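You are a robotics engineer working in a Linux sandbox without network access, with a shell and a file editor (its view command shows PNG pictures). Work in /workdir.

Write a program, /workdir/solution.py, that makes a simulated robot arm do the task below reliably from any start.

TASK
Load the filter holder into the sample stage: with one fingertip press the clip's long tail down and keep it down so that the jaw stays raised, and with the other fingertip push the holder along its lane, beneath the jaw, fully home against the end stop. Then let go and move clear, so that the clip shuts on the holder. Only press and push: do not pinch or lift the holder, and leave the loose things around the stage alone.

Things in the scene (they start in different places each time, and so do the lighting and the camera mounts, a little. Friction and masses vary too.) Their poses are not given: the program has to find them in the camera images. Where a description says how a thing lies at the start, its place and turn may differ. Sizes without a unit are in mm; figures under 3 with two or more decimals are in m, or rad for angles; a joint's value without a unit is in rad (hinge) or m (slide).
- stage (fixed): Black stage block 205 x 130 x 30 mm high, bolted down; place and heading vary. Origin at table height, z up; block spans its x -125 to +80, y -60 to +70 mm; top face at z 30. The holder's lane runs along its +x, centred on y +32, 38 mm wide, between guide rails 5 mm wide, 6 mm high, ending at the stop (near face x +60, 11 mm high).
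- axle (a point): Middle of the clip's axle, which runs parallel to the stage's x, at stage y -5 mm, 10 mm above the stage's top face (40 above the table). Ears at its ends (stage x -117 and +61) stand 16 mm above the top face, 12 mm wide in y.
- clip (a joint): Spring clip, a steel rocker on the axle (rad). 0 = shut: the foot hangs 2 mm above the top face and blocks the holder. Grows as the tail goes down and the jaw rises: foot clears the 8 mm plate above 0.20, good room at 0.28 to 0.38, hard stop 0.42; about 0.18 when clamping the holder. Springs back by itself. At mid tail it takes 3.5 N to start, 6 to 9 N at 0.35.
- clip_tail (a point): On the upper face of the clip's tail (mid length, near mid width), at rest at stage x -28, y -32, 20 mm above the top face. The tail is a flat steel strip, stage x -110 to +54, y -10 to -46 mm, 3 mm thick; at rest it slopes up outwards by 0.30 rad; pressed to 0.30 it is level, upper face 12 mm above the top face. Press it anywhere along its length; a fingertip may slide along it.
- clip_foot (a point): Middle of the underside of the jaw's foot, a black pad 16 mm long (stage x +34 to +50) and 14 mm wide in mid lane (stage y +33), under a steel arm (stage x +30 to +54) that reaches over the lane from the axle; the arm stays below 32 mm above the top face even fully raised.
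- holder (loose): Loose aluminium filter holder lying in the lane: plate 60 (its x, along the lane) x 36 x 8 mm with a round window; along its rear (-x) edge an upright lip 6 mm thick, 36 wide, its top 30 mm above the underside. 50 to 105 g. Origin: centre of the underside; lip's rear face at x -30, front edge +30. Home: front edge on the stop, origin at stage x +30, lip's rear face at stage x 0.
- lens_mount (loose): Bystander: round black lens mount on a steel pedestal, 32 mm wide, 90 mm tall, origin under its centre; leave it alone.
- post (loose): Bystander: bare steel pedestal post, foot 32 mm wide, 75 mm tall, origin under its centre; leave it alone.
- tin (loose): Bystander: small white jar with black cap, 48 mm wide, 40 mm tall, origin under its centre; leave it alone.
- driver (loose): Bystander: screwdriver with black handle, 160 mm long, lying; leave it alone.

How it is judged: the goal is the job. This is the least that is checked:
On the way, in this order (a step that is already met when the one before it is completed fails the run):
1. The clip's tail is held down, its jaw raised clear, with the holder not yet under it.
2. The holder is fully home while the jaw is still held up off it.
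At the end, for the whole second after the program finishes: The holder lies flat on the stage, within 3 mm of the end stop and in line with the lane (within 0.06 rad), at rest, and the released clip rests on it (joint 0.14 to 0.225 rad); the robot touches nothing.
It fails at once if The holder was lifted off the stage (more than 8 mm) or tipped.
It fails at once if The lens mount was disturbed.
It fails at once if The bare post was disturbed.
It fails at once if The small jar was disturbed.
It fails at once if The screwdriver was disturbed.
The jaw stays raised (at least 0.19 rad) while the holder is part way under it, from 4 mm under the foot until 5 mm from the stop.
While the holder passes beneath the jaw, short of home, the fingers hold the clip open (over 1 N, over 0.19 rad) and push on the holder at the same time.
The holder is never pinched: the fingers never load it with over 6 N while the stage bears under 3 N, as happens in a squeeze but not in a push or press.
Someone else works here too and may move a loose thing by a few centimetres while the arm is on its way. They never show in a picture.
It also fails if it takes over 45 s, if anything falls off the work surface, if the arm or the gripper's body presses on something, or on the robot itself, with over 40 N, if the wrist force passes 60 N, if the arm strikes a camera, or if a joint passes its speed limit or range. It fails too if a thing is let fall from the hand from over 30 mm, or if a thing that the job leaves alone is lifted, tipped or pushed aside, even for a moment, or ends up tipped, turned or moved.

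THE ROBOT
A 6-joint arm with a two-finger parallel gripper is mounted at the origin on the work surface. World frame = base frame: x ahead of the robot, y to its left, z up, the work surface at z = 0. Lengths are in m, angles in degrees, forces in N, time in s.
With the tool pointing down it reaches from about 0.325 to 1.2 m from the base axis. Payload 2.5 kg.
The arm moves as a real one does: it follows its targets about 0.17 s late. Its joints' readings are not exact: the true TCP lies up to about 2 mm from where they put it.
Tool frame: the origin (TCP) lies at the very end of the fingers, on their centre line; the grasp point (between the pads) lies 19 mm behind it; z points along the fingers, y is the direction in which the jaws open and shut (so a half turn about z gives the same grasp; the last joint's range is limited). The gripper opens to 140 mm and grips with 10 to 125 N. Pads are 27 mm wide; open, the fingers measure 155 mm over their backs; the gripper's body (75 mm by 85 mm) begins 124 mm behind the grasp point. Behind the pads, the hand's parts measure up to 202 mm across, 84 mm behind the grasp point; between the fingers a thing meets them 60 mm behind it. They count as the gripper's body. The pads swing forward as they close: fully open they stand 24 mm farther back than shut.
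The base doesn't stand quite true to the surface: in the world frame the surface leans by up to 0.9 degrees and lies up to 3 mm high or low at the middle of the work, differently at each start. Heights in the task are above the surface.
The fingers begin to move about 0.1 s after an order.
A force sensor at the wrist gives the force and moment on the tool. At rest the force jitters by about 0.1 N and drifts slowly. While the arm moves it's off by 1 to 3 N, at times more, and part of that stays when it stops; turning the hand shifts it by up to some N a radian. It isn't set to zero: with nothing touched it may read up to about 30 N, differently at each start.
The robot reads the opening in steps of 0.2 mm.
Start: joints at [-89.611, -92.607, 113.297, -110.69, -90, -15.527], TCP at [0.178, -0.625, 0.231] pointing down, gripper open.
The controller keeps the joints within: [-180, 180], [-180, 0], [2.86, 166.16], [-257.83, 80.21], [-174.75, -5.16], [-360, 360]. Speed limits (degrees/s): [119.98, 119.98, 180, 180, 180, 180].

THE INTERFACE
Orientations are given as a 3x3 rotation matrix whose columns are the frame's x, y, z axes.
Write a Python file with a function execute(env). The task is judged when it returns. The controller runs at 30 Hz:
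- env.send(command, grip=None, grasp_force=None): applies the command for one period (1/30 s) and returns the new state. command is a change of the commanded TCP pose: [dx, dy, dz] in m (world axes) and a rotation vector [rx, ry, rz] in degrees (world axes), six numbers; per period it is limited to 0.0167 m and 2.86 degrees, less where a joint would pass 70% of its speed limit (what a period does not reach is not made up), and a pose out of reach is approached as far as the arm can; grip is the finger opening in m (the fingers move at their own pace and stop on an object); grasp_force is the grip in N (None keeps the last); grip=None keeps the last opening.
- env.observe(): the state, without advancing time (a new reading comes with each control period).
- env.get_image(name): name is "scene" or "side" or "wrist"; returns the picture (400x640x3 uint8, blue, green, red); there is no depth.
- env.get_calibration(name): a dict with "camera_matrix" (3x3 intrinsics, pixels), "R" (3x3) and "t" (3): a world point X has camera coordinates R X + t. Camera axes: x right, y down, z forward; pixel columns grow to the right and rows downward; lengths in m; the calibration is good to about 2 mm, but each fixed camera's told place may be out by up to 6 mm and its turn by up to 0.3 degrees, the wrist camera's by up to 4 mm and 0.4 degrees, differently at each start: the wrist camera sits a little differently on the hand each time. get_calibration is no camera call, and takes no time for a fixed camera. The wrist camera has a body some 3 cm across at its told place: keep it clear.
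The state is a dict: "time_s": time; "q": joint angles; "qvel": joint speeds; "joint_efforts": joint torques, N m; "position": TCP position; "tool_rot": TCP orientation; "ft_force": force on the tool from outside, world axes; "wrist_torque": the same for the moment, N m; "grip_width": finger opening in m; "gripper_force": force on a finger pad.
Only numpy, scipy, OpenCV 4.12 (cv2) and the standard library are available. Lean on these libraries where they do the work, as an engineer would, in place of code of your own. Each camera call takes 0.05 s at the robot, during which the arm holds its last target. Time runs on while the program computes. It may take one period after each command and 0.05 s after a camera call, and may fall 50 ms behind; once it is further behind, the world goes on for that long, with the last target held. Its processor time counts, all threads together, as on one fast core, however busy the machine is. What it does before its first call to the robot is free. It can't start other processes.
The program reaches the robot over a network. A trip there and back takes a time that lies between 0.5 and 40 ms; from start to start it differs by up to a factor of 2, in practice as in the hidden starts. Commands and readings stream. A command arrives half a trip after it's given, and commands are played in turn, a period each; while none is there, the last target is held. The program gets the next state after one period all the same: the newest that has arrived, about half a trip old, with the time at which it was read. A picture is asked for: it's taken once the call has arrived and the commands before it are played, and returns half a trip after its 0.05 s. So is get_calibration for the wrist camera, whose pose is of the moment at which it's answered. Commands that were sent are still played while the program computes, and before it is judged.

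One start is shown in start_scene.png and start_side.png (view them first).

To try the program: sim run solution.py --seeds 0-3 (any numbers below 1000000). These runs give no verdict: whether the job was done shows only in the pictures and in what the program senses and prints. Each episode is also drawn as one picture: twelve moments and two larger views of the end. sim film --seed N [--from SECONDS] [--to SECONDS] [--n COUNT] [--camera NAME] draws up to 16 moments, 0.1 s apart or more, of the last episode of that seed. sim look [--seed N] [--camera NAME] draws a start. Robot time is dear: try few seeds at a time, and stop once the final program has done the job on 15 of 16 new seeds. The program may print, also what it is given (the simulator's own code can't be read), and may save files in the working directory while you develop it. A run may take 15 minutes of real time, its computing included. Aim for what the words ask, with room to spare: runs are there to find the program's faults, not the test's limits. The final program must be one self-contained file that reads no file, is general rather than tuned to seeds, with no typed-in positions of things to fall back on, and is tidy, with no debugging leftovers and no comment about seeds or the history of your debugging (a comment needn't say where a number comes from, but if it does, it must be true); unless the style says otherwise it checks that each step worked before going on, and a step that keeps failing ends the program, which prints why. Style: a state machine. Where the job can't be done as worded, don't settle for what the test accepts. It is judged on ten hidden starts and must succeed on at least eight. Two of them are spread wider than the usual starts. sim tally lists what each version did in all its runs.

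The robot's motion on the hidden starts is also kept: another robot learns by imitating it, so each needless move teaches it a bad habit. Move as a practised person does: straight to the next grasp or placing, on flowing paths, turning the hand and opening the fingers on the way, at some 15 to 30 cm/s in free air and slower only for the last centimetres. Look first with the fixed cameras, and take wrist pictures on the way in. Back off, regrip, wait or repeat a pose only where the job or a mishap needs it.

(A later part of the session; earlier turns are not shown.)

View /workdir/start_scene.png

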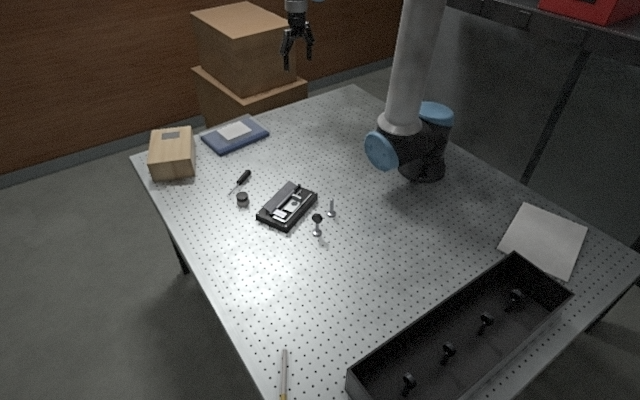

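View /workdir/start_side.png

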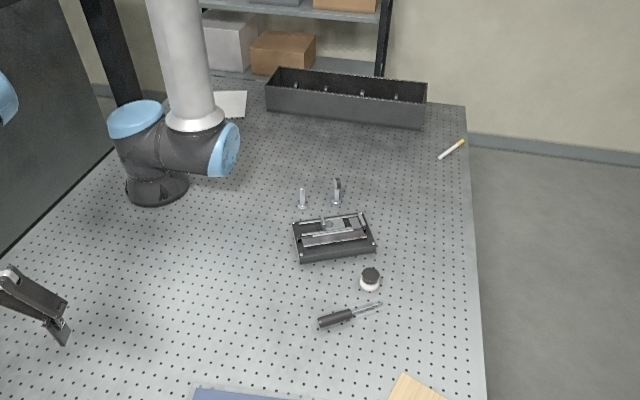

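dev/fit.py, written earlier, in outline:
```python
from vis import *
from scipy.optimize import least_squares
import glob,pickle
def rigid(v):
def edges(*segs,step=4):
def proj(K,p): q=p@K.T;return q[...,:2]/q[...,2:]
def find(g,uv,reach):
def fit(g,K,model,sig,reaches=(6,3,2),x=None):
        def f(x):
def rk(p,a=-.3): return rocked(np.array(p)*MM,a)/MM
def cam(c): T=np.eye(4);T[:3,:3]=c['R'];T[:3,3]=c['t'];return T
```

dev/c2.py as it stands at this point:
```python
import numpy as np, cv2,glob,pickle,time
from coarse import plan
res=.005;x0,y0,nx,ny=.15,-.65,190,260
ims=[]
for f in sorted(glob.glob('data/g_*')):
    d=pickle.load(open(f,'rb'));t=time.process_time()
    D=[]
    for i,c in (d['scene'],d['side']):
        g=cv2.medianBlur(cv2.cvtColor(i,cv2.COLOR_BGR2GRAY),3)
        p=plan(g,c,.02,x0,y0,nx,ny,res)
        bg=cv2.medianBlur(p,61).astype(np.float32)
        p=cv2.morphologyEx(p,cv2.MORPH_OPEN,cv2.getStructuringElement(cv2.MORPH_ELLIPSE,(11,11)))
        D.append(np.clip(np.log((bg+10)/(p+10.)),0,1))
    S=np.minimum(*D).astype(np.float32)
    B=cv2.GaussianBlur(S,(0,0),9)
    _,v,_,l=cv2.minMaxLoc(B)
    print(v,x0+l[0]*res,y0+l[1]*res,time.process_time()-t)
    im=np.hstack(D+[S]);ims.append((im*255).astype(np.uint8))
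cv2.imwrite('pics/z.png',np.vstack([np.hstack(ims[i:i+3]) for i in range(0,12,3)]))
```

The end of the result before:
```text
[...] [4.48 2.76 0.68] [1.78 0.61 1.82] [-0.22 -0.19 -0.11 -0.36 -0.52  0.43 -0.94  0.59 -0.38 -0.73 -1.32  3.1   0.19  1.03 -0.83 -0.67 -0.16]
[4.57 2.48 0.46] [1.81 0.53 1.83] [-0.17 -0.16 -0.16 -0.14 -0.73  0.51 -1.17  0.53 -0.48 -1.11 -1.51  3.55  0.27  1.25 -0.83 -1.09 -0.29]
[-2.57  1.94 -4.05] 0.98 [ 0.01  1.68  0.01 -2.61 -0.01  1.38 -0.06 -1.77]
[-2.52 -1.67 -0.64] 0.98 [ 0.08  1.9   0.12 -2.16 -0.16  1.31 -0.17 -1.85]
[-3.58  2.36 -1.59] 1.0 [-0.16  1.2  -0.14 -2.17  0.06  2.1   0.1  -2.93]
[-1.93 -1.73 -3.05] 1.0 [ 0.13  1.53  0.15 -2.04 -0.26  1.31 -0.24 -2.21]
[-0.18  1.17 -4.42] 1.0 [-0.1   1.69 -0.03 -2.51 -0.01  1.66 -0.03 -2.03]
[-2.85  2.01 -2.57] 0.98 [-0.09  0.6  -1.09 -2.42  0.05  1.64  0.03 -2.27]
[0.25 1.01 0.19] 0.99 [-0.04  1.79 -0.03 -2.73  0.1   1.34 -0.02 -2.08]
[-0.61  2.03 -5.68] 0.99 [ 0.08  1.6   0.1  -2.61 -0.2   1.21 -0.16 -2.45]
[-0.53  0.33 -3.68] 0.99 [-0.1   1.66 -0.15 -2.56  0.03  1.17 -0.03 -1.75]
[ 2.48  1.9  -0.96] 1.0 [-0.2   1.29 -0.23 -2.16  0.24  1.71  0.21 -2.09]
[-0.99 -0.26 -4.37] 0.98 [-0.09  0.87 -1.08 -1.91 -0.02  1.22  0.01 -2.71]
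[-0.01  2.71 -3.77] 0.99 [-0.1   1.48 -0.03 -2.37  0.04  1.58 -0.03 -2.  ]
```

```bash
cd /workdir; cat > dev/cal.py <<'E'
from fit import *
from scipy import ndimage
def table(im,c):
    "camera-from-table-level transform (z=0 is the table), from the hole grid"
    g=np.log(cv2.cvtColor(im,cv2.COLOR_BGR2GRAY).astype(np.float32)+5);K=c['camera_matrix']
    b=cv2.GaussianBlur(g,(0,0),4)-cv2.GaussianBlur(g,(0,0),1.3)
    n,l,st,ce=cv2.connectedComponentsWithStats((b>.12).astype(np.uint8))
    ce=np.array(ndimage.center_of_mass(b-.12,l,range(1,n)))[:,::-1];st=st[1:]
    p=ce[(st[:,4]>6)&(st[:,4]<45)&(abs(st[:,2]-st[:,3])<3)]
    T=np.linalg.inv(cam(c));r0=np.c_[(p-K[:2,2])/K[0,0],np.ones(len(p))]
    def M(v):
        Q=T.copy();Q[:3,:3]=Rotation.from_rotvec(v[:3]).as_matrix()@T[:3,:3];Q[2,3]+=v[3];return Q
    def W(v):
        Q=M(v);r=r0@Q[:3,:3].T
        return -r[:,:2]/r[:,2:]*Q[2,3]+v[4:6]
    w=W(np.zeros(6));cc=np.linalg.norm(w-np.median(w,0),axis=1)
    v=np.zeros(6);v[4:]=-np.angle(np.exp(2j*np.pi*w[cc<.1]/.025).sum(0))/2/np.pi*.025
    for R in (.1,.14,.2,.3,.5):
        k=np.round(W(v)/.025)*.025;m=cc<R
        v=least_squares(lambda v:(W(v)-k)[m].ravel()*1000,v,loss='cauchy',f_scale=.4).x
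    return np.linalg.inv(M(v))
if __name__=='__main__':
  E,_=edges(*list(S.values())[:4]);A,ids=edges(*S.values(),*U.values());R=[]
  print(list(S)+list(U))
  for f in sorted(glob.glob('data/h_*')):
    d=pickle.load(open(f,'rb'))
    for im,c,s in d['shots']:
        g0=cv2.cvtColor(im,cv2.COLOR_BGR2GRAY).astype(np.float32);g=255*(g0/255)**2.2;K=c['camera_matrix'];T=table(im,c)@d['T']
        sig=np.array([.01,.01,1e-6,1e-6,1e-6,.04])
        x,e,ok=fit(g0,K,lambda v:ap(T@rigid(v),E),sig,(9,6,3,2))
        x,e,ok=fit(g,K,lambda v:ap(T@rigid(v),E),sig,(3,2),x)
        uv=proj(K,ap(T@rigid(x),A));q,n,ok=find(g,uv,4);e=((q-uv[:,0])*n).sum(1)/((uv[:,2]-uv[:,0])*n).sum(1)
        R.append([np.median(e[(ids==k)&ok]) if ((ids==k)&ok).any() else np.nan for k in range(ids.max()+1)])
        print(x[:2]*1000,np.array(R[-1]))
        if len(R)==9:
            z=cv2.resize(im[10:300,220:420],None,fx=5,fy=5,interpolation=cv2.INTER_CUBIC)
            for u in uv[:,0]: cv2.circle(z,tuple(np.int32((u-[220,10]+.5)*5)),2,(0,0,255),-1)
            cv2.imwrite('pics/z.png',z)
  print(dict(zip(list(S)+list(U),np.nanmedian(R,0).round(2).tolist())))
E
python dev/cal.py
```

View /workdir/pics/z.png

```text
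['b+y', 'b-y', 'b+x', 'b-x', 'railo', 'raili', 'tailo', 'taili', 'tail+x', 'tail-x', 'stop', 'stopn', 'arm-x', 'arm+x', 'armtip', 'railend', 'stopy']
[-1.68 -2.31] [-0.21 -0.99  0.02 -1.55 -0.41  0.71 -0.09  0.28  0.29  0.87 -0.73  2.18  0.74  0.76 -0.41  0.76  0.12]
[-2.62 -2.26] [-0.13 -1.27 -0.02 -1.98 -0.55  0.83  0.14  0.16 -0.09  1.36 -0.92  2.7   0.93  0.59 -0.69  1.25 -0.02]
[-3.13 -2.15] [-0.09 -1.5   0.02 -2.11 -0.63  0.86  0.19 -0.04 -0.15  1.46 -1.04   nan  1.07  0.65 -0.62  1.24 -0.09]
[ -1.6  -11.02] [-0.14 -1.16  0.07 -1.42 -0.94  0.68 -0.1  -0.1   0.31  1.16 -0.8   2.46  0.72  0.52 -0.99  0.98 -0.08]
[ -2.09 -10.74] [-0.12 -1.27 -0.05 -1.74 -0.97  0.51  0.05 -0.22 -0.02  1.5  -1.05  2.9   0.92  0.58 -1.02  1.29 -0.26]
[ -2.4  -10.53] [-0.09 -1.31  0.02 -1.71 -0.97  0.58  0.18 -0.24 -0.23  1.69 -1.11   nan  1.16  0.34 -1.18  1.25 -0.35]
[-6.78 -1.83] [-1.31 -0.21 -0.01  0.31  0.68 -0.31 -1.14  1.54 -0.47  1.57 -1.24  2.73  1.15  0.29  0.23  1.34  0.96]
[-6.41 -1.48] [-1.55 -0.19  0.01  3.43  0.86 -0.54 -1.24  1.62 -0.5   1.8  -1.28  3.08  1.18  0.26  0.54  1.37  0.94]
[-6.1  -1.16] [-1.74 -0.1  -0.    1.37  1.02 -0.77 -1.4   1.66 -0.49  1.82 -1.29   nan  1.35  0.32  0.8   1.42  1.2 ]
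[ 6.44 -3.51] [-0.14 -1.34 -0.05 -2.01 -0.43  0.71 -0.19  0.48 -0.47  0.93 -1.24  2.6   0.28  0.25 -0.55  0.88 -0.17]
[ 5.98 -3.39] [-0.08 -1.39 -0.   -2.37 -0.55  0.82 -0.09  0.12 -0.67  1.27 -1.39  3.01  0.83  0.34 -0.67  1.05 -0.1 ]
[ 5.69 -3.34] [-0.07 -1.67  0.01 -2.48 -0.66  0.92 -0.03 -0.03 -0.69  1.39 -1.37   nan  0.89  0.41 -0.7   0.99 -0.28]
{'b+y': -0.14, 'b-y': -1.27, 'b+x': 0.0, 'b-x': -1.72, 'railo': -0.55, 'raili': 0.7, 'tailo': -0.09, 'taili': 0.14, 'tail+x': -0.35, 'tail-x': 1.42, 'stop': -1.17, 'stopn': 2.72, 'arm-x': 0.93, 'arm+x': 0.38, 'armtip': -0.65, 'railend': 1.25, 'stopy': -0.09}
```

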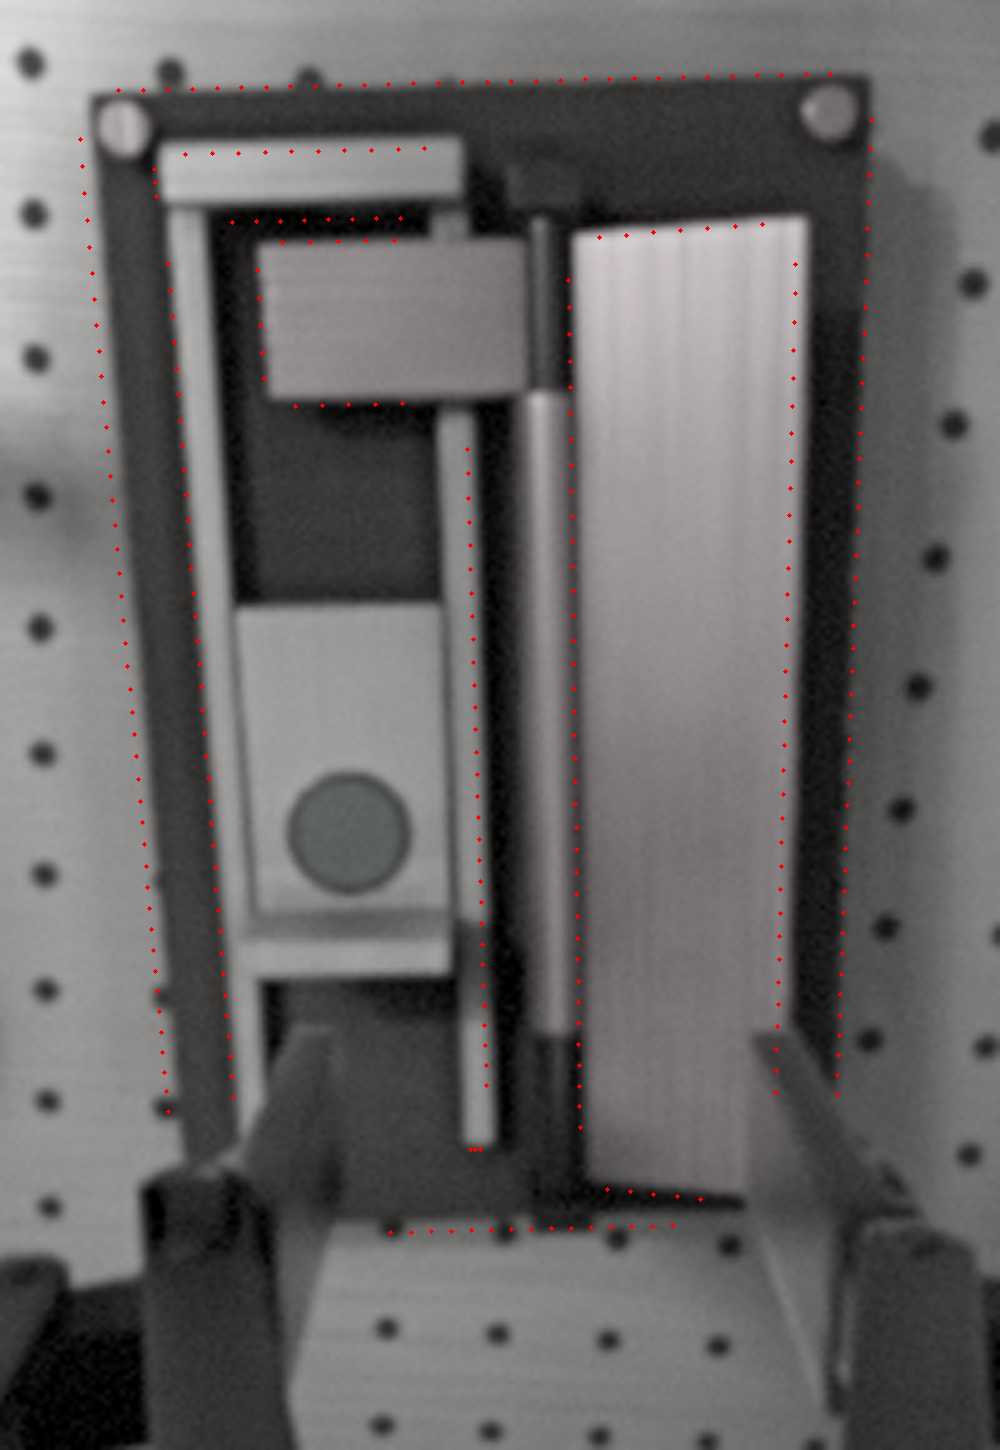

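```bash
cd /workdir; cat > dev/cal2.py <<'E'
from cal import *
# finger shape: joint fit over all start pictures
obs=[]
def FM(p):
    hw,th,z=p
    return edges(*[e for s in(1,-1) for e in [((-11,70*s,z),(11,70*s,z),-s*Y),((hw,71.5*s,z),(hw,75*s,z),X),((hw,(70+th)*s,z-3),(hw,(70+th)*s,z-36.01),s*Y),((-hw,70*s,z-3),(-hw,70*s,z-26.01),-s*Y)]],step=2.03)
for f in sorted(glob.glob('data/g_*')):
    d=pickle.load(open(f,'rb'));im,c=d['wrist'];g=cv2.cvtColor(im,cv2.COLOR_BGR2GRAY).astype(np.float32);g=255*(g/255)**2.2;K=c['camera_matrix'];T=cam(c)@tcp(d['s'])
    x,e,ok=fit(g,K,lambda v:ap(T,FM(v[3:]+[13.5,7.5,-24])[0]*[1,1,1]+v[:3]),np.array([.004]*3+[3,3,1e-4]),(8,4,2))
    print(x[:3]*1000,x[3:5]+[13.5,7.5],e[ok].std().round(2));obs.append(np.r_[x[:3]*1000,x[3:5]+[13.5,7.5]])
print(np.mean(obs,0),np.std(obs,0))
E,_=edges(*[S[k] for k in('b+y','b-y','b+x','b-x')]);A,ids=edges(*S.values(),*U.values());R=[]
for f in sorted(glob.glob('data/h_*')):
    d=pickle.load(open(f,'rb'))
    for im,c,s in d['shots']:
        g0=cv2.cvtColor(im,cv2.COLOR_BGR2GRAY).astype(np.float32);g=255*(g0/255)**2.2;K=c['camera_matrix'];T=table(im,c)@d['T']
        sig=np.array([.01,.01,.01,1e-6,1e-6,.04])
        x,e,ok=fit(g0,K,lambda v:ap(T@rigid(v),E),sig,(9,6,3,2))
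        x,e,ok=fit(g,K,lambda v:ap(T@rigid(v),E),sig,(3,2),x)
        uv=proj(K,ap(T@rigid(x),A));q,n,ok=find(g,uv,4);e=((q-uv[:,0])*n).sum(1)/((uv[:,2]-uv[:,0])*n).sum(1)
        R.append([np.median(e[(ids==k)&ok]) if ((ids==k)&ok).any() else np.nan for k in range(ids.max()+1)])
        print(x[:3]*1000,np.array(R[-1]))
print(dict(zip(list(S)+list(U),np.nanmedian(R,0).round(2).tolist())))
E
python dev/cal2.py
```

```text
[-0.67  1.98 -4.06] [12.68  6.35] 0.66
[-0.72 -1.63 -0.69] [12.9  6.2] 0.17
[-1.48  2.16 -1.48] [12.68  6.15] 0.44
[-0.12 -1.76 -3.13] [12.77  6.27] 0.46
[ 1.7   1.17 -4.43] [12.84  6.16] 0.13
[-1.18  1.94 -2.58] [12.38  6.82] 0.66
[2.27 1.05 0.23] [12.73  6.11] 0.58
[ 1.36  1.98 -5.75] [12.61  6.29] 0.18
[ 1.16  0.38 -3.71] [12.81  6.38] 0.49
[ 4.18  1.84 -1.06] [12.82  6.29] 0.27
[ 0.56 -0.67 -3.58] [12.41  6.54] 0.55
[ 1.82  2.68 -3.79] [12.79  6.27] 0.17
[ 0.74  0.93 -2.84 12.7   6.32] [1.59 1.45 1.68 0.16 0.19]
[-1.19 -1.96 -3.05] [-0.03 -0.04  0.11  0.06 -0.46  0.37 -0.95  0.78  0.29 -0.58 -0.77  2.12  0.4   0.85 -0.44 -0.74 -0.11]
[-1.87 -1.68 -3.27] [-0.03 -0.02  0.03  0.18 -0.57  0.28 -1.03  0.89  0.14 -0.57 -0.83  2.52  0.41  0.82 -0.53 -0.77 -0.07]
[-2.27 -1.43 -3.32] [-0.   -0.01  0.02  0.21 -0.56  0.21 -1.17  0.82  0.18 -0.74 -0.94  2.95  0.47  0.93 -0.37 -1.03 -0.05]
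[ -1.14 -10.58  -3.18] [-0.06 -0.05  0.17  0.17 -0.96  0.24 -1.08  0.49  0.33 -0.41 -0.93  2.53  0.48  0.54 -0.84 -0.53 -0.07]
[ -1.33 -10.19  -3.31] [-0.03 -0.01  0.01  0.38 -0.96  0.13 -1.11  0.51  0.24 -0.52 -1.01  2.74  0.43  0.79 -0.86 -0.74 -0.15]
[-1.57 -9.93 -3.18] [-0.01 -0.02  0.    0.32 -1.02  0.07 -1.03  0.54  0.14 -0.51 -1.06  3.    0.59  0.61 -0.92 -0.84 -0.26]
[-6.13 -2.34 -3.64] [-0.07 -0.13  0.09  0.42 -0.38  0.23 -1.17  1.19 -0.33 -0.39 -1.2   2.59  0.71  0.46 -0.79 -0.58 -0.19]
[-5.52 -2.11 -3.95] [-0.02 -0.08  0.03  3.42 -0.51  0.16 -1.27  1.18 -0.23 -0.75 -1.19  2.85  0.59  0.53 -0.66 -1.01 -0.45]
[-5.17 -1.98 -3.77] [-0.04 -0.08  0.05  0.58 -0.53  0.14 -1.29  1.03 -0.28 -0.91 -1.19   nan  0.68  0.6  -0.61 -1.12 -0.41]
[ 7.22 -2.89 -3.78] [-0.01 -0.05  0.05  0.07 -0.4   0.1  -1.45  1.24 -0.24 -0.94 -1.25  2.49 -0.18  0.41 -0.39 -1.12 -0.16]
[ 6.92 -2.67 -3.65] [-0.01  0.02  0.04  0.06 -0.49  0.16 -1.44  1.06 -0.37 -0.92 -1.29  2.81  0.26  0.61 -0.47 -1.2  -0.08]
[ 6.71 -2.47 -3.57] [-0.04 -0.03  0.04  0.2  -0.53  0.17 -1.57  0.98 -0.43 -1.03 -1.28  2.86  0.31  0.73 -0.36 -1.44 -0.15]
{'b+y': -0.03, 'b-y': -0.03, 'b+x': 0.04, 'b-x': 0.21, 'railo': -0.53, 'raili': 0.16, 'tailo': -1.17, 'taili': 0.94, 'tail+x': -0.04, 'tail-x': -0.66, 'stop': -1.12, 'stopn': 2.74, 'arm-x': 0.45, 'arm+x': 0.61, 'armtip': -0.57, 'railend': -0.92, 'stopy': -0.15}
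```

```bash
cd /workdir; cat > solution.py <<'E'
"""Load the filter holder into the sample stage.

The hand points down with its jaws across the lane. One fingertip lands on the clip's tail, the
other in the lane behind the holder. One stroke along the lane then slides the first along the
depressed tail while the second pushes the holder home.

States: survey -> approach -> align -> press -> push -> release -> verify.
Lengths are in m and angles in rad, except that shapes are written in mm.
"""
import itertools
from collections import Counter, namedtuple

import cv2
import numpy as np
from scipy.interpolate import BPoly
from scipy.optimize import least_squares
from scipy.spatial.transform import Rotation

MM = 1e-3
DT = 1 / 30
X, Y, Z = np.eye(3)

# The stage, in its own frame.
AXLE = np.array([0, -5, 40]) * MM
TAIL_SLOPE = 0.30                 # of the tail at rest
TAIL_SKIN = 1.5 * MM              # from the axle's centre to the plane of the tail's upper face
TAIL_REAR = -110 * MM
LANE_Y = 32 * MM
HOME_X = 30 * MM                  # the holder's origin when home
LIP_BACK = 30 * MM                # from the holder's origin to the lip's rear face
HOLDER_XS = np.arange(-80, 34, 0.5) * MM      # where along the lane the holder is looked for
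CLIP_HELD = 0.33
CLIP_CLEAR = (0.26, 0.40)
CLIP_CLAMPING = (0.12, 0.25)

# The hand.
OPENING = 62 * MM
PAD_THICKNESS = 7 * MM
PAD_HALF_WIDTH = 13.5 * MM
TIP_SETBACK = 3.4 * MM            # how far the fingertips stand behind the TCP at OPENING
HAND_Y = LANE_Y - (OPENING + PAD_THICKNESS) / 2
LIP_GAP = 8 * MM                  # room left behind the lip on the way down

# Fingertip heights above the table.
TAIL_INNER = AXLE[1] - HAND_Y + OPENING / 2   # from the axle to the pressing pad's inner face
TOUCH_Z = AXLE[2] + TAIL_SKIN + (TAIL_INNER + PAD_THICKNESS) * np.tan(TAIL_SLOPE)
HELD_Z = AXLE[2] + TAIL_SKIN - TAIL_INNER * np.tan(CLIP_HELD - TAIL_SLOPE)
VIEW_Z = 130 * MM                 # above all the loose things
HOVER_Z = 72 * MM                 # just above the lip
CLEAR_Z = 120 * MM

TRAVEL_SPEED, DESCENT_SPEED, TOUCH_SPEED = 0.28, 0.10, 0.022
PUSH_SPEED, SEAT_SPEED = 0.05, 0.008
ACCELERATION = 0.5
TOUCH_FORCE, SEAT_FORCE, MAX_FORCE = 1.4, 5.0, 25.0
PICTURE_AGE = 0.05                # of a picture, against the state that arrives with it
MAX_TRIES = 3


# ---------------------------------------------------------------- geometry

def frame(rotation, origin):
    T = np.eye(4)
    T[:3, :3], T[:3, 3] = rotation, origin
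    return T


def rigid(v):
    """Transform from a translation and a rotation vector, six numbers."""
    return frame(Rotation.from_rotvec(v[3:6]).as_matrix(), v[:3])


def apply(T, points):
    return points @ T[:3, :3].T + T[:3, 3]


def rocked(points, angle):
    """Points on the clip, turned about its axle."""
    return (points - AXLE) @ Rotation.from_rotvec(angle * X).as_matrix().T + AXLE


def box(x, y, z):
    return np.array(list(itertools.product(x, y, z))) * MM


def edge(start, end, bright, spacing=4):
    """Samples of a straight edge: each a point, one 1 mm along it and one 1 mm to its bright side."""
    start, end = np.array(start, float), np.array(end, float)
    length = np.linalg.norm(end - start)
    points = np.linspace(start, end, max(3, round(length / spacing)))
    return np.stack([points, points + (end - start) / length, points + bright], axis=1) * MM


BLOCK = box((-125, 80), (-60, 70), (0, 30))
METAL_PARTS = [rocked(box((-110, 54), (-47, -11), (38.5, 41.5)), -TAIL_SLOPE),
               box((-105, 60), (8, 13), (30, 36)), box((-105, 60), (51, 56), (30, 36)),
               box((60, 69), (8, 56), (30, 41)), box((30, 54), (0, 40), (42, 46))]
HOLDER_PARTS = [box((-30, 30), (14, 50), (30, 38)), box((-30, -24), (14, 50), (30, 60))]

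# Edges that show from above: the block, the rails and the stop; the level tail; the shut jaw.
FIXED_EDGES = np.concatenate([
    edge((-120, 70, 30), (75, 70, 30), Y), edge((-120, -60, 30), (75, -60, 30), -Y),
    edge((80, -55, 30), (80, 65, 30), X), edge((-125, -55, 30), (-125, 65, 30), -X),
    edge((-100, 56.5, 36), (55, 56.5, 36), -Y), edge((-100, 8.2, 33), (25, 8.2, 33), Y),
    edge((69.1, 11, 41), (69.1, 53, 41), -X)])
TAIL_EDGES = np.concatenate([
    edge((-105, -47.2, 41.5), (50, -47.2, 41.5), Y), edge((-105, -11, 41.5), (50, -11, 41.5), -Y),
    edge((54, -44, 41.5), (54, -14, 41.5), -X, 2), edge((-110.6, -44, 41.5), (-110.6, -14, 41.5), X, 2)])
JAW_EDGES = np.concatenate([
    edge((30.4, 16, 44), (30.4, 38, 44), X, 2), edge((53.4, 16, 46), (53.4, 38, 46), -X, 2),
    edge((33, 40.6, 46), (51, 40.6, 46), -Y, 2)])
LIP_EDGE = edge((-30, 18, 60), (-30, 46, 60), X, 2)
FRONT_EDGE = edge((30, 18, 38), (30, 46, 38), -X, 2)

# Outline of the fully open pads as the wrist camera sees them, in the tool frame.
PAD_EDGES = np.concatenate([e for s in (1, -1) for e in (
    edge((-10, 70 * s, -26.8), (10, 70 * s, -26.8), -s * Y, 2),
    edge((12.7, 71.5 * s, -26.8), (12.7, 75 * s, -26.8), X, 2),
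    edge((12.7, 76.3 * s, -30), (12.7, 76.3 * s, -60), s * Y, 2),
    edge((-12.7, 70 * s, -30), (-12.7, 70 * s, -50), -s * Y, 2))])


# ---------------------------------------------------------------- vision

class View:
    """A grey picture with its camera model."""

    def __init__(self, image, K, world_to_camera):
        self.grey = cv2.cvtColor(image, cv2.COLOR_BGR2GRAY)
        self.light = cv2.LUT(self.grey, np.float32(255 * (np.arange(256) / 255) ** 2.2))
        self.P = K @ world_to_camera[:3]
        self.eye = np.linalg.inv(world_to_camera)[:3, 3]

    def project(self, points):
        q = points @ self.P[:, :3].T + self.P[:, 3]
        return q[..., :2] / q[..., 2:]

    def plan(self, centre, half, cell):
        """The picture laid out on the level plane through centre, 2 half + 1 cells each way."""
        grid = np.array([[cell, 0, centre[0] - half * cell], [0, cell, centre[1] - half * cell],
                         [0, 0, centre[2]], [0, 0, 1]])
        return cv2.warpPerspective(self.grey, self.P @ grid, (2 * half + 1,) * 2,
                                   flags=cv2.INTER_LINEAR | cv2.WARP_INVERSE_MAP,
                                   borderMode=cv2.BORDER_REPLICATE)

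    def sample(self, pixels):
        return cv2.remap(self.light, np.float32(pixels), None, cv2.INTER_CUBIC)

    def snap(self, edges, reach):
        """For each edge sample: the strongest edge within reach pixels, its normal, and if found."""
        pixel, ahead, bright = self.project(edges).transpose(1, 0, 2)
        along = (ahead - pixel) / np.linalg.norm(ahead - pixel, axis=1, keepdims=True)
        normal = along[:, ::-1] * [1, -1]
        normal *= np.sign(np.sum((bright - pixel) * normal, axis=1, keepdims=True))
        offsets = np.arange(-reach - 1, reach + 1.1, 0.25)
        lines = pixel[:, None] + offsets[:, None] * normal[:, None]
        profile = np.mean([self.sample(lines + k * along[:, None]) for k in (-1, 0, 1)], axis=0)
        rise = profile[:, 8:] - profile[:, :-8]
        rows, peak = np.arange(len(rise)), rise.argmax(axis=1)
        i = np.clip(peak, 1, rise.shape[1] - 2)
        a, b, c = rise[rows, i - 1], rise[rows, i], rise[rows, i + 1]
        found = (i == peak) & (b > 0.2 + 0.1 * profile[rows, i + 4])
        shift = offsets[i + 4] + np.where(found, 0.125 * (a - c) / np.minimum(a - 2 * b + c, -1e-6), 0)
        return pixel + shift[:, None] * normal, normal, found

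    def fit(self, model, spread, reaches):
        """Parameters (zero give or take spread) that lay model's edges on the picture's,
        and the share of the edges that then agree."""
        x = np.zeros(len(spread))
        for reach in reaches:
            target, normal, found = self.snap(model(x * spread), reach)

            def miss(x):
                return np.sum((self.project(model(x * spread)[:, 0]) - target) * normal, axis=1)[found]

            x = least_squares(lambda x: np.r_[miss(x), 0.3 * x], x, loss="soft_l1",
                              f_scale=0.1 * reach, max_nfev=6).x
        return x * spread, np.sum(np.abs(miss(x)) < 1) / len(found)


class OutlineMatcher:
    """Compares drawings of the stage with the edges in plan views about a point."""

    def __init__(self, views, middle, slack, cell):
        self.middle, self.cell = middle, cell
        self.half, self.slack = round(0.15 / cell), round(slack / cell)
        self.maps = []
        for view in views:
            plan = np.log(np.float32(view.plan(middle, self.half + self.slack, cell)) + 10)
            dy, dx = np.gradient(cv2.GaussianBlur(plan, (0, 0), 0.9))
            size = np.hypot(dx, dy) + 0.05
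            self.maps.append((view.eye, np.gradient(dx / size, axis=1) + np.gradient(dy / size, axis=0)))

    def match(self, heading, holder_x=None):
        """Score and stage pose of the best placement with this heading."""
        stage = rigid([*(self.middle - 30 * MM * Z), 0, 0, heading]) @ rigid([22.5 * MM, -5 * MM, 0, 0, 0, 0])
        holder = [] if holder_x is None else [part + holder_x * X for part in HOLDER_PARTS]
        corners = apply(stage, np.array([BLOCK] + METAL_PARTS + holder))
        score = 0
        for eye, edge_map in self.maps:
            flat = eye + (corners - eye) * (self.middle[2] - eye[2]) / (corners[..., 2:] - eye[2])
            cells = np.int32(16 * ((flat - self.middle)[..., :2] / self.cell + self.half))
            dark = np.zeros((2 * self.half + 1,) * 2, np.float32)
            for k, solid in enumerate(cells):
                cv2.fillConvexPoly(dark, cv2.convexHull(solid), float(k == 0), shift=4)
            score = score + cv2.matchTemplate(edge_map, dark, cv2.TM_CCORR)
        _, best, _, place = cv2.minMaxLoc(score)
        stage[:2, 3] += (np.array(place) - self.slack) * self.cell
        return best * self.cell / len(self.maps), stage

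    def best(self, headings):
        return max((self.match(h) for h in headings), key=lambda m: m[0])


def heading_of(T):
    return np.arctan2(T[1, 0], T[0, 0])


def middle_of(stage):
    return apply(stage, np.array([-22.5, 5, 30]) * MM)


def dark_patches(views, count):
    """Places in the arm's reach where all the views show a stage-sized dark patch."""
    centre, half, cell = np.array([0.6, 0, 0.03]), 120, 5 * MM
    darkness = []
    for view in views:
        plan = cv2.medianBlur(view.plan(centre, half, cell), 3)
        solid = cv2.morphologyEx(plan, cv2.MORPH_OPEN, cv2.getStructuringElement(cv2.MORPH_ELLIPSE, (11, 11)))
        darkness.append(np.clip(np.log((cv2.medianBlur(plan, 61) + 10.0) / (solid + 10.0)), 0, 1))
    heat = cv2.GaussianBlur(np.float32(np.min(darkness, axis=0)), (0, 0), 9)
    for _ in range(count):
        place = cv2.minMaxLoc(heat)[3]
        yield centre + np.r_[np.array(place) - half, 0] * cell
        cv2.circle(heat, place, 20, 0, -1)


def survey_scene(views):
    """Rough stage pose and holder place from the fixed cameras, or None."""
    for patch in dark_patches(views, 6):
        _, stage = OutlineMatcher(views, patch, 0.07, 4 * MM).best(np.radians(np.arange(0, 360, 8)))
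        close = OutlineMatcher(views, middle_of(stage), 0.012, 3 * MM)
        score, stage = close.best(heading_of(stage) + np.radians(np.arange(-6, 6.1, 1.5)))
        if score > 0.35:
            return stage, max(HOLDER_XS[::8], key=lambda x: close.match(heading_of(stage), x)[0])
    return None


Sighting = namedtuple("Sighting", "stage clip")


def sight_stage(view, hand, stage, clip, clip_spread):
    """Refine the stage's pose and the clip's angle in a wrist view. None if they do not fit."""
    def edges(angle):
        return np.concatenate([FIXED_EDGES, rocked(TAIL_EDGES, angle - TAIL_SLOPE), rocked(JAW_EDGES, angle)])

    tips = view.project(apply(hand, np.array([[PAD_HALF_WIDTH, s * OPENING / 2, 0] for s in (-1, 1)])))
    u, v = view.project(apply(stage, edges(clip)[:, 0])).T
    in_front = (v > 5) & (v < tips[:, 1].min() - 5)
    between = (v > 5) & (v < tips[:, 1].min() + 100) & (u > tips[0, 0] + 8) & (u < tips[1, 0] - 8)
    visible = in_front | between
    x, agreement = view.fit(lambda x: apply(stage @ rigid(x), edges(clip + x[6])[visible]),
                            np.array([0.005, 0.005, 0.005, 0.005, 0.008, 0.02, clip_spread]), (4, 2))
    return Sighting(stage @ rigid(x), clip + x[6]) if agreement > 0.5 else None


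def sight_holder(view, stage):
    """The holder's place along the lane in a wrist view, or None."""
    def contrast(edges):
        placed = edges + HOLDER_XS[:, None, None, None] * X
        point, bright = placed[:, :, 0], placed[:, :, 2] - placed[:, :, 0]
        lit, dim = (np.maximum(view.sample(view.project(apply(stage, point + k * bright))), 0) + 0.5
                    for k in (1.2, -1.2))
        return np.percentile(np.log(lit / dim), 30, axis=1)

    lip = contrast(LIP_EDGE)
    front = np.where(HOLDER_XS < -2 * MM, contrast(FRONT_EDGE), 0.5 * lip)    # else under the jaw
    i = np.argmax(lip + front)
    if lip[i] + front[i] < 0.5:
        return None
    edges = np.concatenate([LIP_EDGE, FRONT_EDGE]) if HOLDER_XS[i] < -2 * MM else LIP_EDGE
    x, _ = view.fit(lambda x: apply(stage, edges + (HOLDER_XS[i] + x[0]) * X), np.array([0.003]), (2,))
    return HOLDER_XS[i] + x[0]


# ---------------------------------------------------------------- motion

class Arm:
    """Streams smooth paths to the robot and keeps track of what it has been told."""

    def __init__(self, env):
        self.env = env
        self.state = env.observe()
        self.target = np.array(self.state["position"])
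        self.rotation = Rotation.from_matrix(self.state["tool_rot"])
        self.velocity = np.zeros(3)
        self.forces = [self.state["ft_force"]]

    def pose(self):
        return frame(self.state["tool_rot"], self.state["position"])

    def force(self, periods=1):
        return np.mean(self.forces[-periods:], axis=0)

    def step(self, target, rotation=None):
        rotation = self.rotation if rotation is None else rotation
        move, turn = target - self.target, (rotation * self.rotation.inv()).as_rotvec(degrees=True)
        self.state = self.env.send(np.r_[move, turn], grip=OPENING)
        self.target, self.rotation, self.velocity = target, rotation, move / DT
        self.forces.append(self.state["ft_force"])

    def hold(self, periods):
        for _ in range(periods):
            self.step(self.target)

    def follow(self, controls, speed, end_speed=0.0, rotation=None):
        """Run along the Bezier curve from the present target through controls, yielding each period."""
        points = BPoly(np.array([self.target, *controls])[:, None], [0, 1])(np.linspace(0, 1, 200))
        arc = np.r_[0, np.cumsum(np.linalg.norm(np.diff(points, axis=0), axis=1))]
        first = self.rotation
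        turn = np.zeros(3) if rotation is None else (rotation * first.inv()).as_rotvec()
        done, v = 0.0, np.linalg.norm(self.velocity)
        while done < arc[-1]:
            braking = np.sqrt(end_speed ** 2 + 1.4 * ACCELERATION * (arc[-1] - done))
            v = min(max(speed, v - ACCELERATION * DT), v + ACCELERATION * DT, braking)
            done = min(done + v * DT, arc[-1])
            share = min(1.0, done / arc[-1] / 0.9)
            self.step(np.array([np.interp(done, arc, c) for c in points.T]),
                      Rotation.from_rotvec(turn * share ** 2 * (3 - 2 * share)) * first)
            yield
        self.velocity = end_speed * (points[-1] - points[-2]) / max(arc[-1] - arc[-2], 1e-9)

    def glide(self, *args, **kwargs):
        for _ in self.follow(*args, **kwargs):
            pass

    def picture(self):
        """A wrist picture and the hand's pose when it was taken."""
        before = self.state
        image = self.env.get_image("wrist")
        after = self.state = self.env.observe()
        share = max(0.0, 1 - PICTURE_AGE / max(after["time_s"] - before["time_s"], 1e-3))
        position = before["position"] + share * (after["position"] - before["position"])
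        return image, frame((after if share > 0.5 else before)["tool_rot"], position)


# ---------------------------------------------------------------- the task

class StepFailed(Exception):
    """A state did not do its job. resume is the state to try again from."""

    def __init__(self, reason, resume):
        super().__init__(reason)
        self.resume = resume


class Loader:
    """The state machine. Each state is a method that returns the next state."""

    def __init__(self, env):
        self.env, self.arm = env, Arm(env)
        self.K = self.mount = None        # wrist camera: intrinsics and tool-to-camera transform
        self.stage = self.holder_x = None
        self.clip_rest = 0.0              # the clip's angle when nothing presses on it
        self.free_force = None            # the force reading with nothing touched

    def run(self):
        failures, state = Counter(), self.survey
        while state:
            try:
                state = state()
            except StepFailed as failure:
                name = state.__name__
                failures[name] += 1
                print(f"{name} failed: {failure}")
                if failures[name] == MAX_TRIES:
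                    print(f"Stopping: {name} failed {MAX_TRIES} times.")
                    self.rise()
                    return
                state = failure.resume
        print("The holder is home and the clip is shut on it.")

    # -- helpers

    def spot(self, x, z):
        """The TCP position that puts the fingertips at this place along the lane and height."""
        return apply(self.stage, np.array([x, HAND_Y, z - TIP_SETBACK]))

    def tip(self, position):
        """The inverse of spot: the fingertips' middle in the stage's frame."""
        return apply(np.linalg.inv(self.stage), position) + TIP_SETBACK * Z

    def hand_rotation(self):
        """Pointing down, jaws across the lane, the camera towards the stop."""
        return Rotation.from_euler("xz", [np.pi, heading_of(self.stage)])

    def landing_x(self):
        """Behind the lip, with less room there if the tail's end is near."""
        lip = self.holder_x - LIP_BACK
        return lip - np.clip(lip - TAIL_REAR - 10 * MM, LIP_GAP / 2, LIP_GAP) - PAD_HALF_WIDTH

    def load(self, periods=1):
        """The contact force on the hand, in the stage's axes."""
        return (self.arm.force(periods) - self.free_force) @ self.stage[:3, :3]

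    def wrist_view(self):
        image, hand = self.arm.picture()
        return View(image, self.K, self.mount @ np.linalg.inv(hand)), hand

    def locate(self, search):
        """Update the stage's pose and the holder's place from a wrist picture."""
        view, hand = self.wrist_view()
        stage = self.stage
        if search:
            matcher = OutlineMatcher([view], middle_of(stage), 0.03, 2.5 * MM)
            _, stage = matcher.best(heading_of(stage) + np.radians(np.arange(-4, 5, 2)))
        sighting = sight_stage(view, hand, stage, self.clip_rest, 0.002)
        holder_x = sight_holder(view, sighting.stage) if sighting else None
        if holder_x is None:
            raise StepFailed(f"the wrist camera does not show the {'holder' if sighting else 'stage'}", self.withdraw)
        self.stage, self.holder_x = sighting.stage, holder_x

    def rise(self):
        """Leave the lip, then go straight up until clear of everything."""
        if self.stage is not None:
            x, _, z = self.tip(self.arm.target)
            if z < CLEAR_Z:
                self.arm.velocity = np.zeros(3)
                self.arm.glide([self.spot(x - 4 * MM, z), self.spot(x - 4 * MM, CLEAR_Z)], DESCENT_SPEED)

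    # -- states

    def survey(self):
        """Find the stage with the fixed cameras; correct the wrist camera's mount by the fingertips."""
        views = []
        for name in ("scene", "side"):
            camera = self.env.get_calibration(name)
            views.append(View(self.env.get_image(name), camera["camera_matrix"], frame(camera["R"], camera["t"])))
        found = survey_scene(views)
        if found is None:
            raise StepFailed("the fixed cameras do not show the stage", self.survey)

        camera = self.env.get_calibration("wrist")
        image, hand = self.arm.picture()
        self.K, told = camera["camera_matrix"], frame(camera["R"], camera["t"]) @ hand
        shift, agreement = View(image, self.K, told).fit(lambda x: PAD_EDGES + x, np.full(3, 4 * MM), (9, 4, 2))
        if agreement < 0.5:
            raise StepFailed("the wrist camera does not show the fingertips", self.survey)
        self.mount = told @ frame(np.eye(3), shift)
        self.stage, self.holder_x = found
        return self.approach

    def approach(self):
        """Sweep over the loose things and curve down towards the lane, looking on the way."""
        start, end = self.arm.target, self.spot(self.landing_x(), VIEW_Z)
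        above = np.r_[end[:2], max(start[2], end[2] + 0.05)]
        self.arm.glide([(start + above) / 2, above, end], TRAVEL_SPEED, DESCENT_SPEED, self.hand_rotation())
        self.locate(search=True)
        return self.align

    def align(self):
        """Come down to just above the lip, and look once more in case the holder has been moved."""
        aim = self.landing_x()
        end = self.spot(aim, HOVER_Z)
        dip = max(0.0, self.arm.target[2] - end[2]) / 2 * Z
        self.arm.glide([self.arm.target - dip / 2, end + dip, end], DESCENT_SPEED, 2 * TOUCH_SPEED, self.hand_rotation())
        self.locate(search=False)
        if np.linalg.norm((self.spot(self.landing_x(), HOVER_Z) - end)[:2]) > 3 * MM:
            self.arm.velocity = np.zeros(3)
            raise StepFailed("the holder is not where the hand was aimed", self.align)
        return self.press

    def press(self):
        """Feel for the tail, press it down by a set depth and see that the jaw is up."""
        arm, x = self.arm, self.landing_x()
        rest_z = TOUCH_Z - (TAIL_INNER + PAD_THICKNESS) * self.clip_rest
        arm.glide([self.spot(x, rest_z + 8 * MM)], 2 * TOUCH_SPEED, TOUCH_SPEED)
        self.free_force = arm.force(6)
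        trace = []
        for _ in arm.follow([self.spot(x, rest_z - 11 * MM)], TOUCH_SPEED, TOUCH_SPEED):
            trace.append((self.load()[2], self.tip(arm.state["position"])[2]))
            if len(trace) > 2 and min(trace[-1][0], trace[-2][0]) > TOUCH_FORCE:
                break
        else:
            raise StepFailed("the fingertip did not meet the tail", self.withdraw)
        error = np.interp(TOUCH_FORCE, *zip(*trace[-3:-1])) - rest_z
        if error > 5 * MM:
            raise StepFailed("a fingertip landed on something above the tail", self.withdraw)
        self.stage = self.stage @ frame(np.eye(3), error * Z)

        for _ in arm.follow([self.spot(x, HELD_Z)], TOUCH_SPEED):
            if np.linalg.norm(self.load()) > MAX_FORCE:
                raise StepFailed("the tail does not give way", self.withdraw)
        arm.hold(6)
        sighting = sight_stage(*self.wrist_view(), self.stage, CLIP_HELD, 0.1)
        if self.load(3)[2] < 2 or not sighting or not CLIP_CLEAR[0] < sighting.clip < CLIP_CLEAR[1]:
            raise StepFailed("the jaw is not raised clear", self.withdraw)
        return self.push

    def push(self):
        """Slide along the tail, pushing the holder, until the stop is felt."""
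        arm, home = self.arm, HOME_X - LIP_BACK - PAD_HALF_WIDTH
        start = self.tip(arm.target)[0]
        for _ in arm.follow([self.spot(max(home - 4 * MM, start + MM), HELD_Z)], PUSH_SPEED, SEAT_SPEED):
            if np.linalg.norm(self.load()) > MAX_FORCE:
                raise StepFailed("the holder is stuck in the lane", self.withdraw)
            if self.load(4)[2] < 1:
                raise StepFailed("the fingertip has lost the tail", self.withdraw)
        drag = -self.load(6)[0]
        for _ in arm.follow([self.spot(home + 6 * MM, HELD_Z)], SEAT_SPEED, SEAT_SPEED):
            if -self.load()[0] > drag + SEAT_FORCE:
                break
        else:
            raise StepFailed("the stop was not felt", self.withdraw)
        if self.tip(arm.state["position"])[0] < home - 4 * MM:
            raise StepFailed("the holder stopped short of home", self.withdraw)
        return self.release

    def release(self):
        """Ease off the lip, let the clip down gently and move clear."""
        arm = self.arm
        x = self.tip(arm.state["position"])[0] - 3 * MM
        arm.velocity = np.zeros(3)
        arm.glide([self.spot(x, HELD_Z), self.spot(x, HELD_Z), self.spot(x, TOUCH_Z)], 0.035, 0.035)
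        arm.glide([self.spot(x, CLEAR_Z)], 0.15)
        arm.hold(6)
        return self.verify

    def verify(self):
        """See that the holder is home with the clip resting on it."""
        view, hand = self.wrist_view()
        sighting = sight_stage(view, hand, self.stage, np.mean(CLIP_CLAMPING), 0.1)
        holder_x = sight_holder(view, sighting.stage) if sighting else None
        if holder_x is None:
            raise StepFailed("the wrist camera does not show the holder", self.verify)
        if holder_x < HOME_X - 2 * MM:
            raise StepFailed(f"the holder is {(HOME_X - holder_x) / MM:.1f} mm short of home", self.withdraw)
        if not CLIP_CLAMPING[0] < sighting.clip < CLIP_CLAMPING[1]:
            raise StepFailed(f"the clip stands at {sighting.clip:.2f} rad", self.verify)
        return None

    def withdraw(self):
        """After a mishap: move clear and find the stage and the holder afresh."""
        self.rise()
        self.arm.hold(6)
        self.locate(search=True)
        self.clip_rest = np.mean(CLIP_CLAMPING) if self.holder_x > 6 * MM else 0.0
        return self.align


def execute(env):
    Loader(env).run()
E
cat > dev/tail.py <<'E'


import pickle, time
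class _Rec:
    def __init__(s, env): s.e=env; s.log=[]; s.imgs=[]; s.cals={}; s.notes=[]; s.name=''
    def send(s,c,**k):
        r=s.e.send(c,**k); s.log.append((s.name,np.array(c),r)); return r
    def observe(s): return s.e.observe()
    def get_image(s,n):
        b=s.e.observe(); im=s.e.get_image(n); s.imgs.append((n,s.name,im,b,s.e.observe())); return im
    def get_calibration(s,n):
        c=s.e.get_calibration(n); s.cals[n]=c; return c
def execute(env):
    import functools
    r=_Rec(env); L=Loader(r); g=globals()
    np.set_printoptions(precision=2,suppress=True,linewidth=160)
    def wrap(n):
        f=getattr(L,n)
        @functools.wraps(f)
        def w():
            r.name=n
            try: return f()
            finally:
                if L.stage is not None:
                    r.notes.append((n,L.stage.copy(),L.holder_x,L.free_force))
                    print('%-8s t=%.2f'%(n,L.arm.state['time_s']),L.stage[:3,3]*1e3,Rotation.from_matrix(L.stage[:3,:3]).as_euler('xyz',degrees=True),'h %.1f'%(L.holder_x*1e3),'tip',L.tip(L.arm.state['position'])*1e3,'' if L.free_force is None else L.load())
        setattr(L,n,w)
    for n in 'survey approach align press push release verify withdraw'.split(): wrap(n)
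    ss,sh=sight_stage,sight_holder
    def a(*k):
        o=ss(*k)
        if r.name in('press','verify','push'): print('   clip',o and round(o.clip,3))
        return o
    def b(*k):
        o=sh(*k)
        if r.name=='verify': print('   holder',o and round(o*1e3,2))
        return o
    g['sight_stage'],g['sight_holder']=a,b
    if 'hook' in g: hook(L,r)
    try: L.run()
    finally:
        g['sight_stage'],g['sight_holder']=ss,sh
        f='data/r_%d_%d_%d.pkl'%(time.time()%1e5,L.stage[0,3]*1e3,L.stage[1,3]*1e3);print(f)
        pickle.dump(dict(log=r.log,imgs=r.imgs,cals=r.cals,notes=r.notes,mount=L.mount,K=L.K),open(f,'wb'))
E
cat > dev/off.py <<'E'
import sys;sys.path.insert(0,'.')
from solution import *
import solution,glob,pickle,time
np.set_printoptions(precision=2,suppress=True,linewidth=160)
V=lambda p:View(p[0],p[1]['camera_matrix'],frame(p[1]['R'],p[1]['t']))
H=lambda s:frame(s['tool_rot'],s['position'])
for f in sorted(glob.glob('data/[gh]_*')):
    d=pickle.load(open(f,'rb'));t=time.process_time();vs=[V(d['scene']),V(d['side'])]
    st,h=survey_scene(vs);t=time.process_time()-t
    sc=[]
    for p in dark_patches(vs,4):
        _,s2=OutlineMatcher(vs,p,.07,.004).best(np.radians(np.arange(0,360,8)));sc.append(OutlineMatcher(vs,middle_of(s2),.012,.003).best(heading_of(s2)+np.radians(np.arange(-6,6.1,1.5)))[0])
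    im,c=d['wrist'];told=frame(c['R'],c['t'])@H(d['s'])
    sh,ag=View(im,c['camera_matrix'],told).fit(lambda x:PAD_EDGES+x,np.full(3,.004),(9,4,2))
    print(st[:2,3]*1e3,np.degrees(heading_of(st)).round(1),round(h*1e3),round(t,2),np.array(sc),sh*1e3,round(ag,2))
    for im,c,s in d.get('shots',[]):
        t=time.process_time();v=V((im,c));_,s2=OutlineMatcher([v],middle_of(st),.03,.0025).best(heading_of(st)+np.radians(np.arange(-4,5,2)));t1=time.process_time()
        o=sight_stage(v,H(s),s2,0,.1);t2=time.process_time();hx=sight_holder(v,o.stage);t3=time.process_time()
        print('    ',o.stage[:3,3]*1e3,Rotation.from_matrix(o.stage[:3,:3]).as_euler('xyz',degrees=True),round(o.clip,3),round(hx*1e3,1),np.array([t1-t,t2-t1,t3-t2])*1e3)
E
OMP_NUM_THREADS=1 OPENBLAS_NUM_THREADS=1 python dev/off.py
```

```text
[632.85 -87.73] -30.5 -16 0.32 [0.69 0.7  0.26 0.24] [-0.68  1.97 -1.29] 0.95
[ 651.87 -109.23] -22.5 -24 0.31 [0.77 0.78 0.19 0.21] [-0.68 -1.67  2.15] 1.0
[631.25 -91.28] -29.0 -36 0.51 [0.24 0.82 0.84 0.22] [-1.62  2.2   1.25] 0.97
[505.1  234.54] 29.0 -28 0.42 [0.24 0.74 0.73 0.21] [-0.12 -1.74 -0.28] 1.0
[ 606.85 -183.02] 5.0 -36 0.3 [0.75 0.74 0.26 0.28] [ 1.7   1.16 -1.57] 1.0
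[ 604.16 -139.2 ] -25.5 -16 0.32 [0.62 0.28 0.63 0.22] [-0.98  1.94  0.12] 0.91
[584.16 -64.2 ] -25.5 -20 0.3 [0.8  0.8  0.2  0.25] [2.15 1.05 3.07] 0.99
[608.59 -82.08] -8.0 -8 0.31 [0.72 0.72 0.22 0.32] [ 1.3   1.98 -2.97] 1.0
[585.96  45.47] -17.5 -28 0.31 [0.69 0.7  0.22 0.24] [ 1.26  0.37 -0.92] 0.97
[659.8  -39.93] -13.0 -36 0.21 [0.77 0.78 0.27 0.23] [4.21 1.85 1.83] 1.0
[537.96 149.  ] 17.5 -12 0.3 [0.63 0.62 0.24 0.21] [ 0.63 -0.58 -1.75] 0.97
[625.96  49.  ] 17.5 -12 0.31 [0.62 0.62 0.23 0.26] [ 1.86  2.66 -0.98] 1.0
[505.1  234.54] 29.0 -28 0.48 [0.24 0.74 0.73 0.21] [-0.12 -1.74 -0.28] 1.0
     [498.4  231.73  -2.49] [ 0.07  0.57 28.45] 0.012 -27.7 [20.19 59.92 11.32]
     [498.33 231.63  -2.55] [ 0.34  0.5  28.46] -0.002 -27.6 [19.48 56.15 11.84]
     [498.25 231.58  -2.44] [ 0.46  0.51 28.45] -0.006 -27.6 [21.31 51.    7.01]
[ 604.16 -139.2 ] -25.5 -16 0.22 [0.62 0.28 0.63 0.22] [-0.98  1.94  0.12] 0.91
     [ 600.29 -148.04   -4.82] [ -0.35   0.11 -25.8 ] 0.051 -19.4 [17.31 44.89  9.05]
     [ 600.27 -147.92   -4.82] [ -0.03   0.02 -25.84] 0.022 -19.4 [19.26 44.9   8.22]
     [ 600.13 -147.88   -4.71] [ -0.     0.1  -25.82] 0.012 -19.4 [17.13 46.83 10.64]
[ 606.85 -183.02] 5.0 -36 0.23 [0.75 0.74 0.26 0.28] [ 1.7   1.16 -1.57] 1.0
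     [ 605.46 -181.65   -3.16] [ 0.4  -0.58  5.36] 0.003 -33.9 [17.02 42.01  9.97]
     [ 605.45 -181.79   -3.05] [ 0.42 -0.7   5.36] 0.0 -33.9 [19.85 50.03 10.5 ]
     [ 605.33 -181.86   -2.87] [ 0.52 -0.67  5.37] -0.009 -33.9 [17.44 44.38  8.61]
[632.85 -87.73] -30.5 -16 0.25 [0.69 0.7  0.26 0.24] [-0.68  1.97 -1.29] 0.95
     [637.89 -86.17   0.15] [  1.14   0.35 -30.29] -0.018 -13.6 [17.32 53.33 11.29]
     [637.73 -86.44   0.18] [  1.22   0.3  -30.3 ] -0.026 -13.5 [18.32 52.11  9.61]
     [637.58 -86.62   0.24] [  1.26   0.39 -30.28] -0.035 -13.5 [18.26 48.52  9.95]
```

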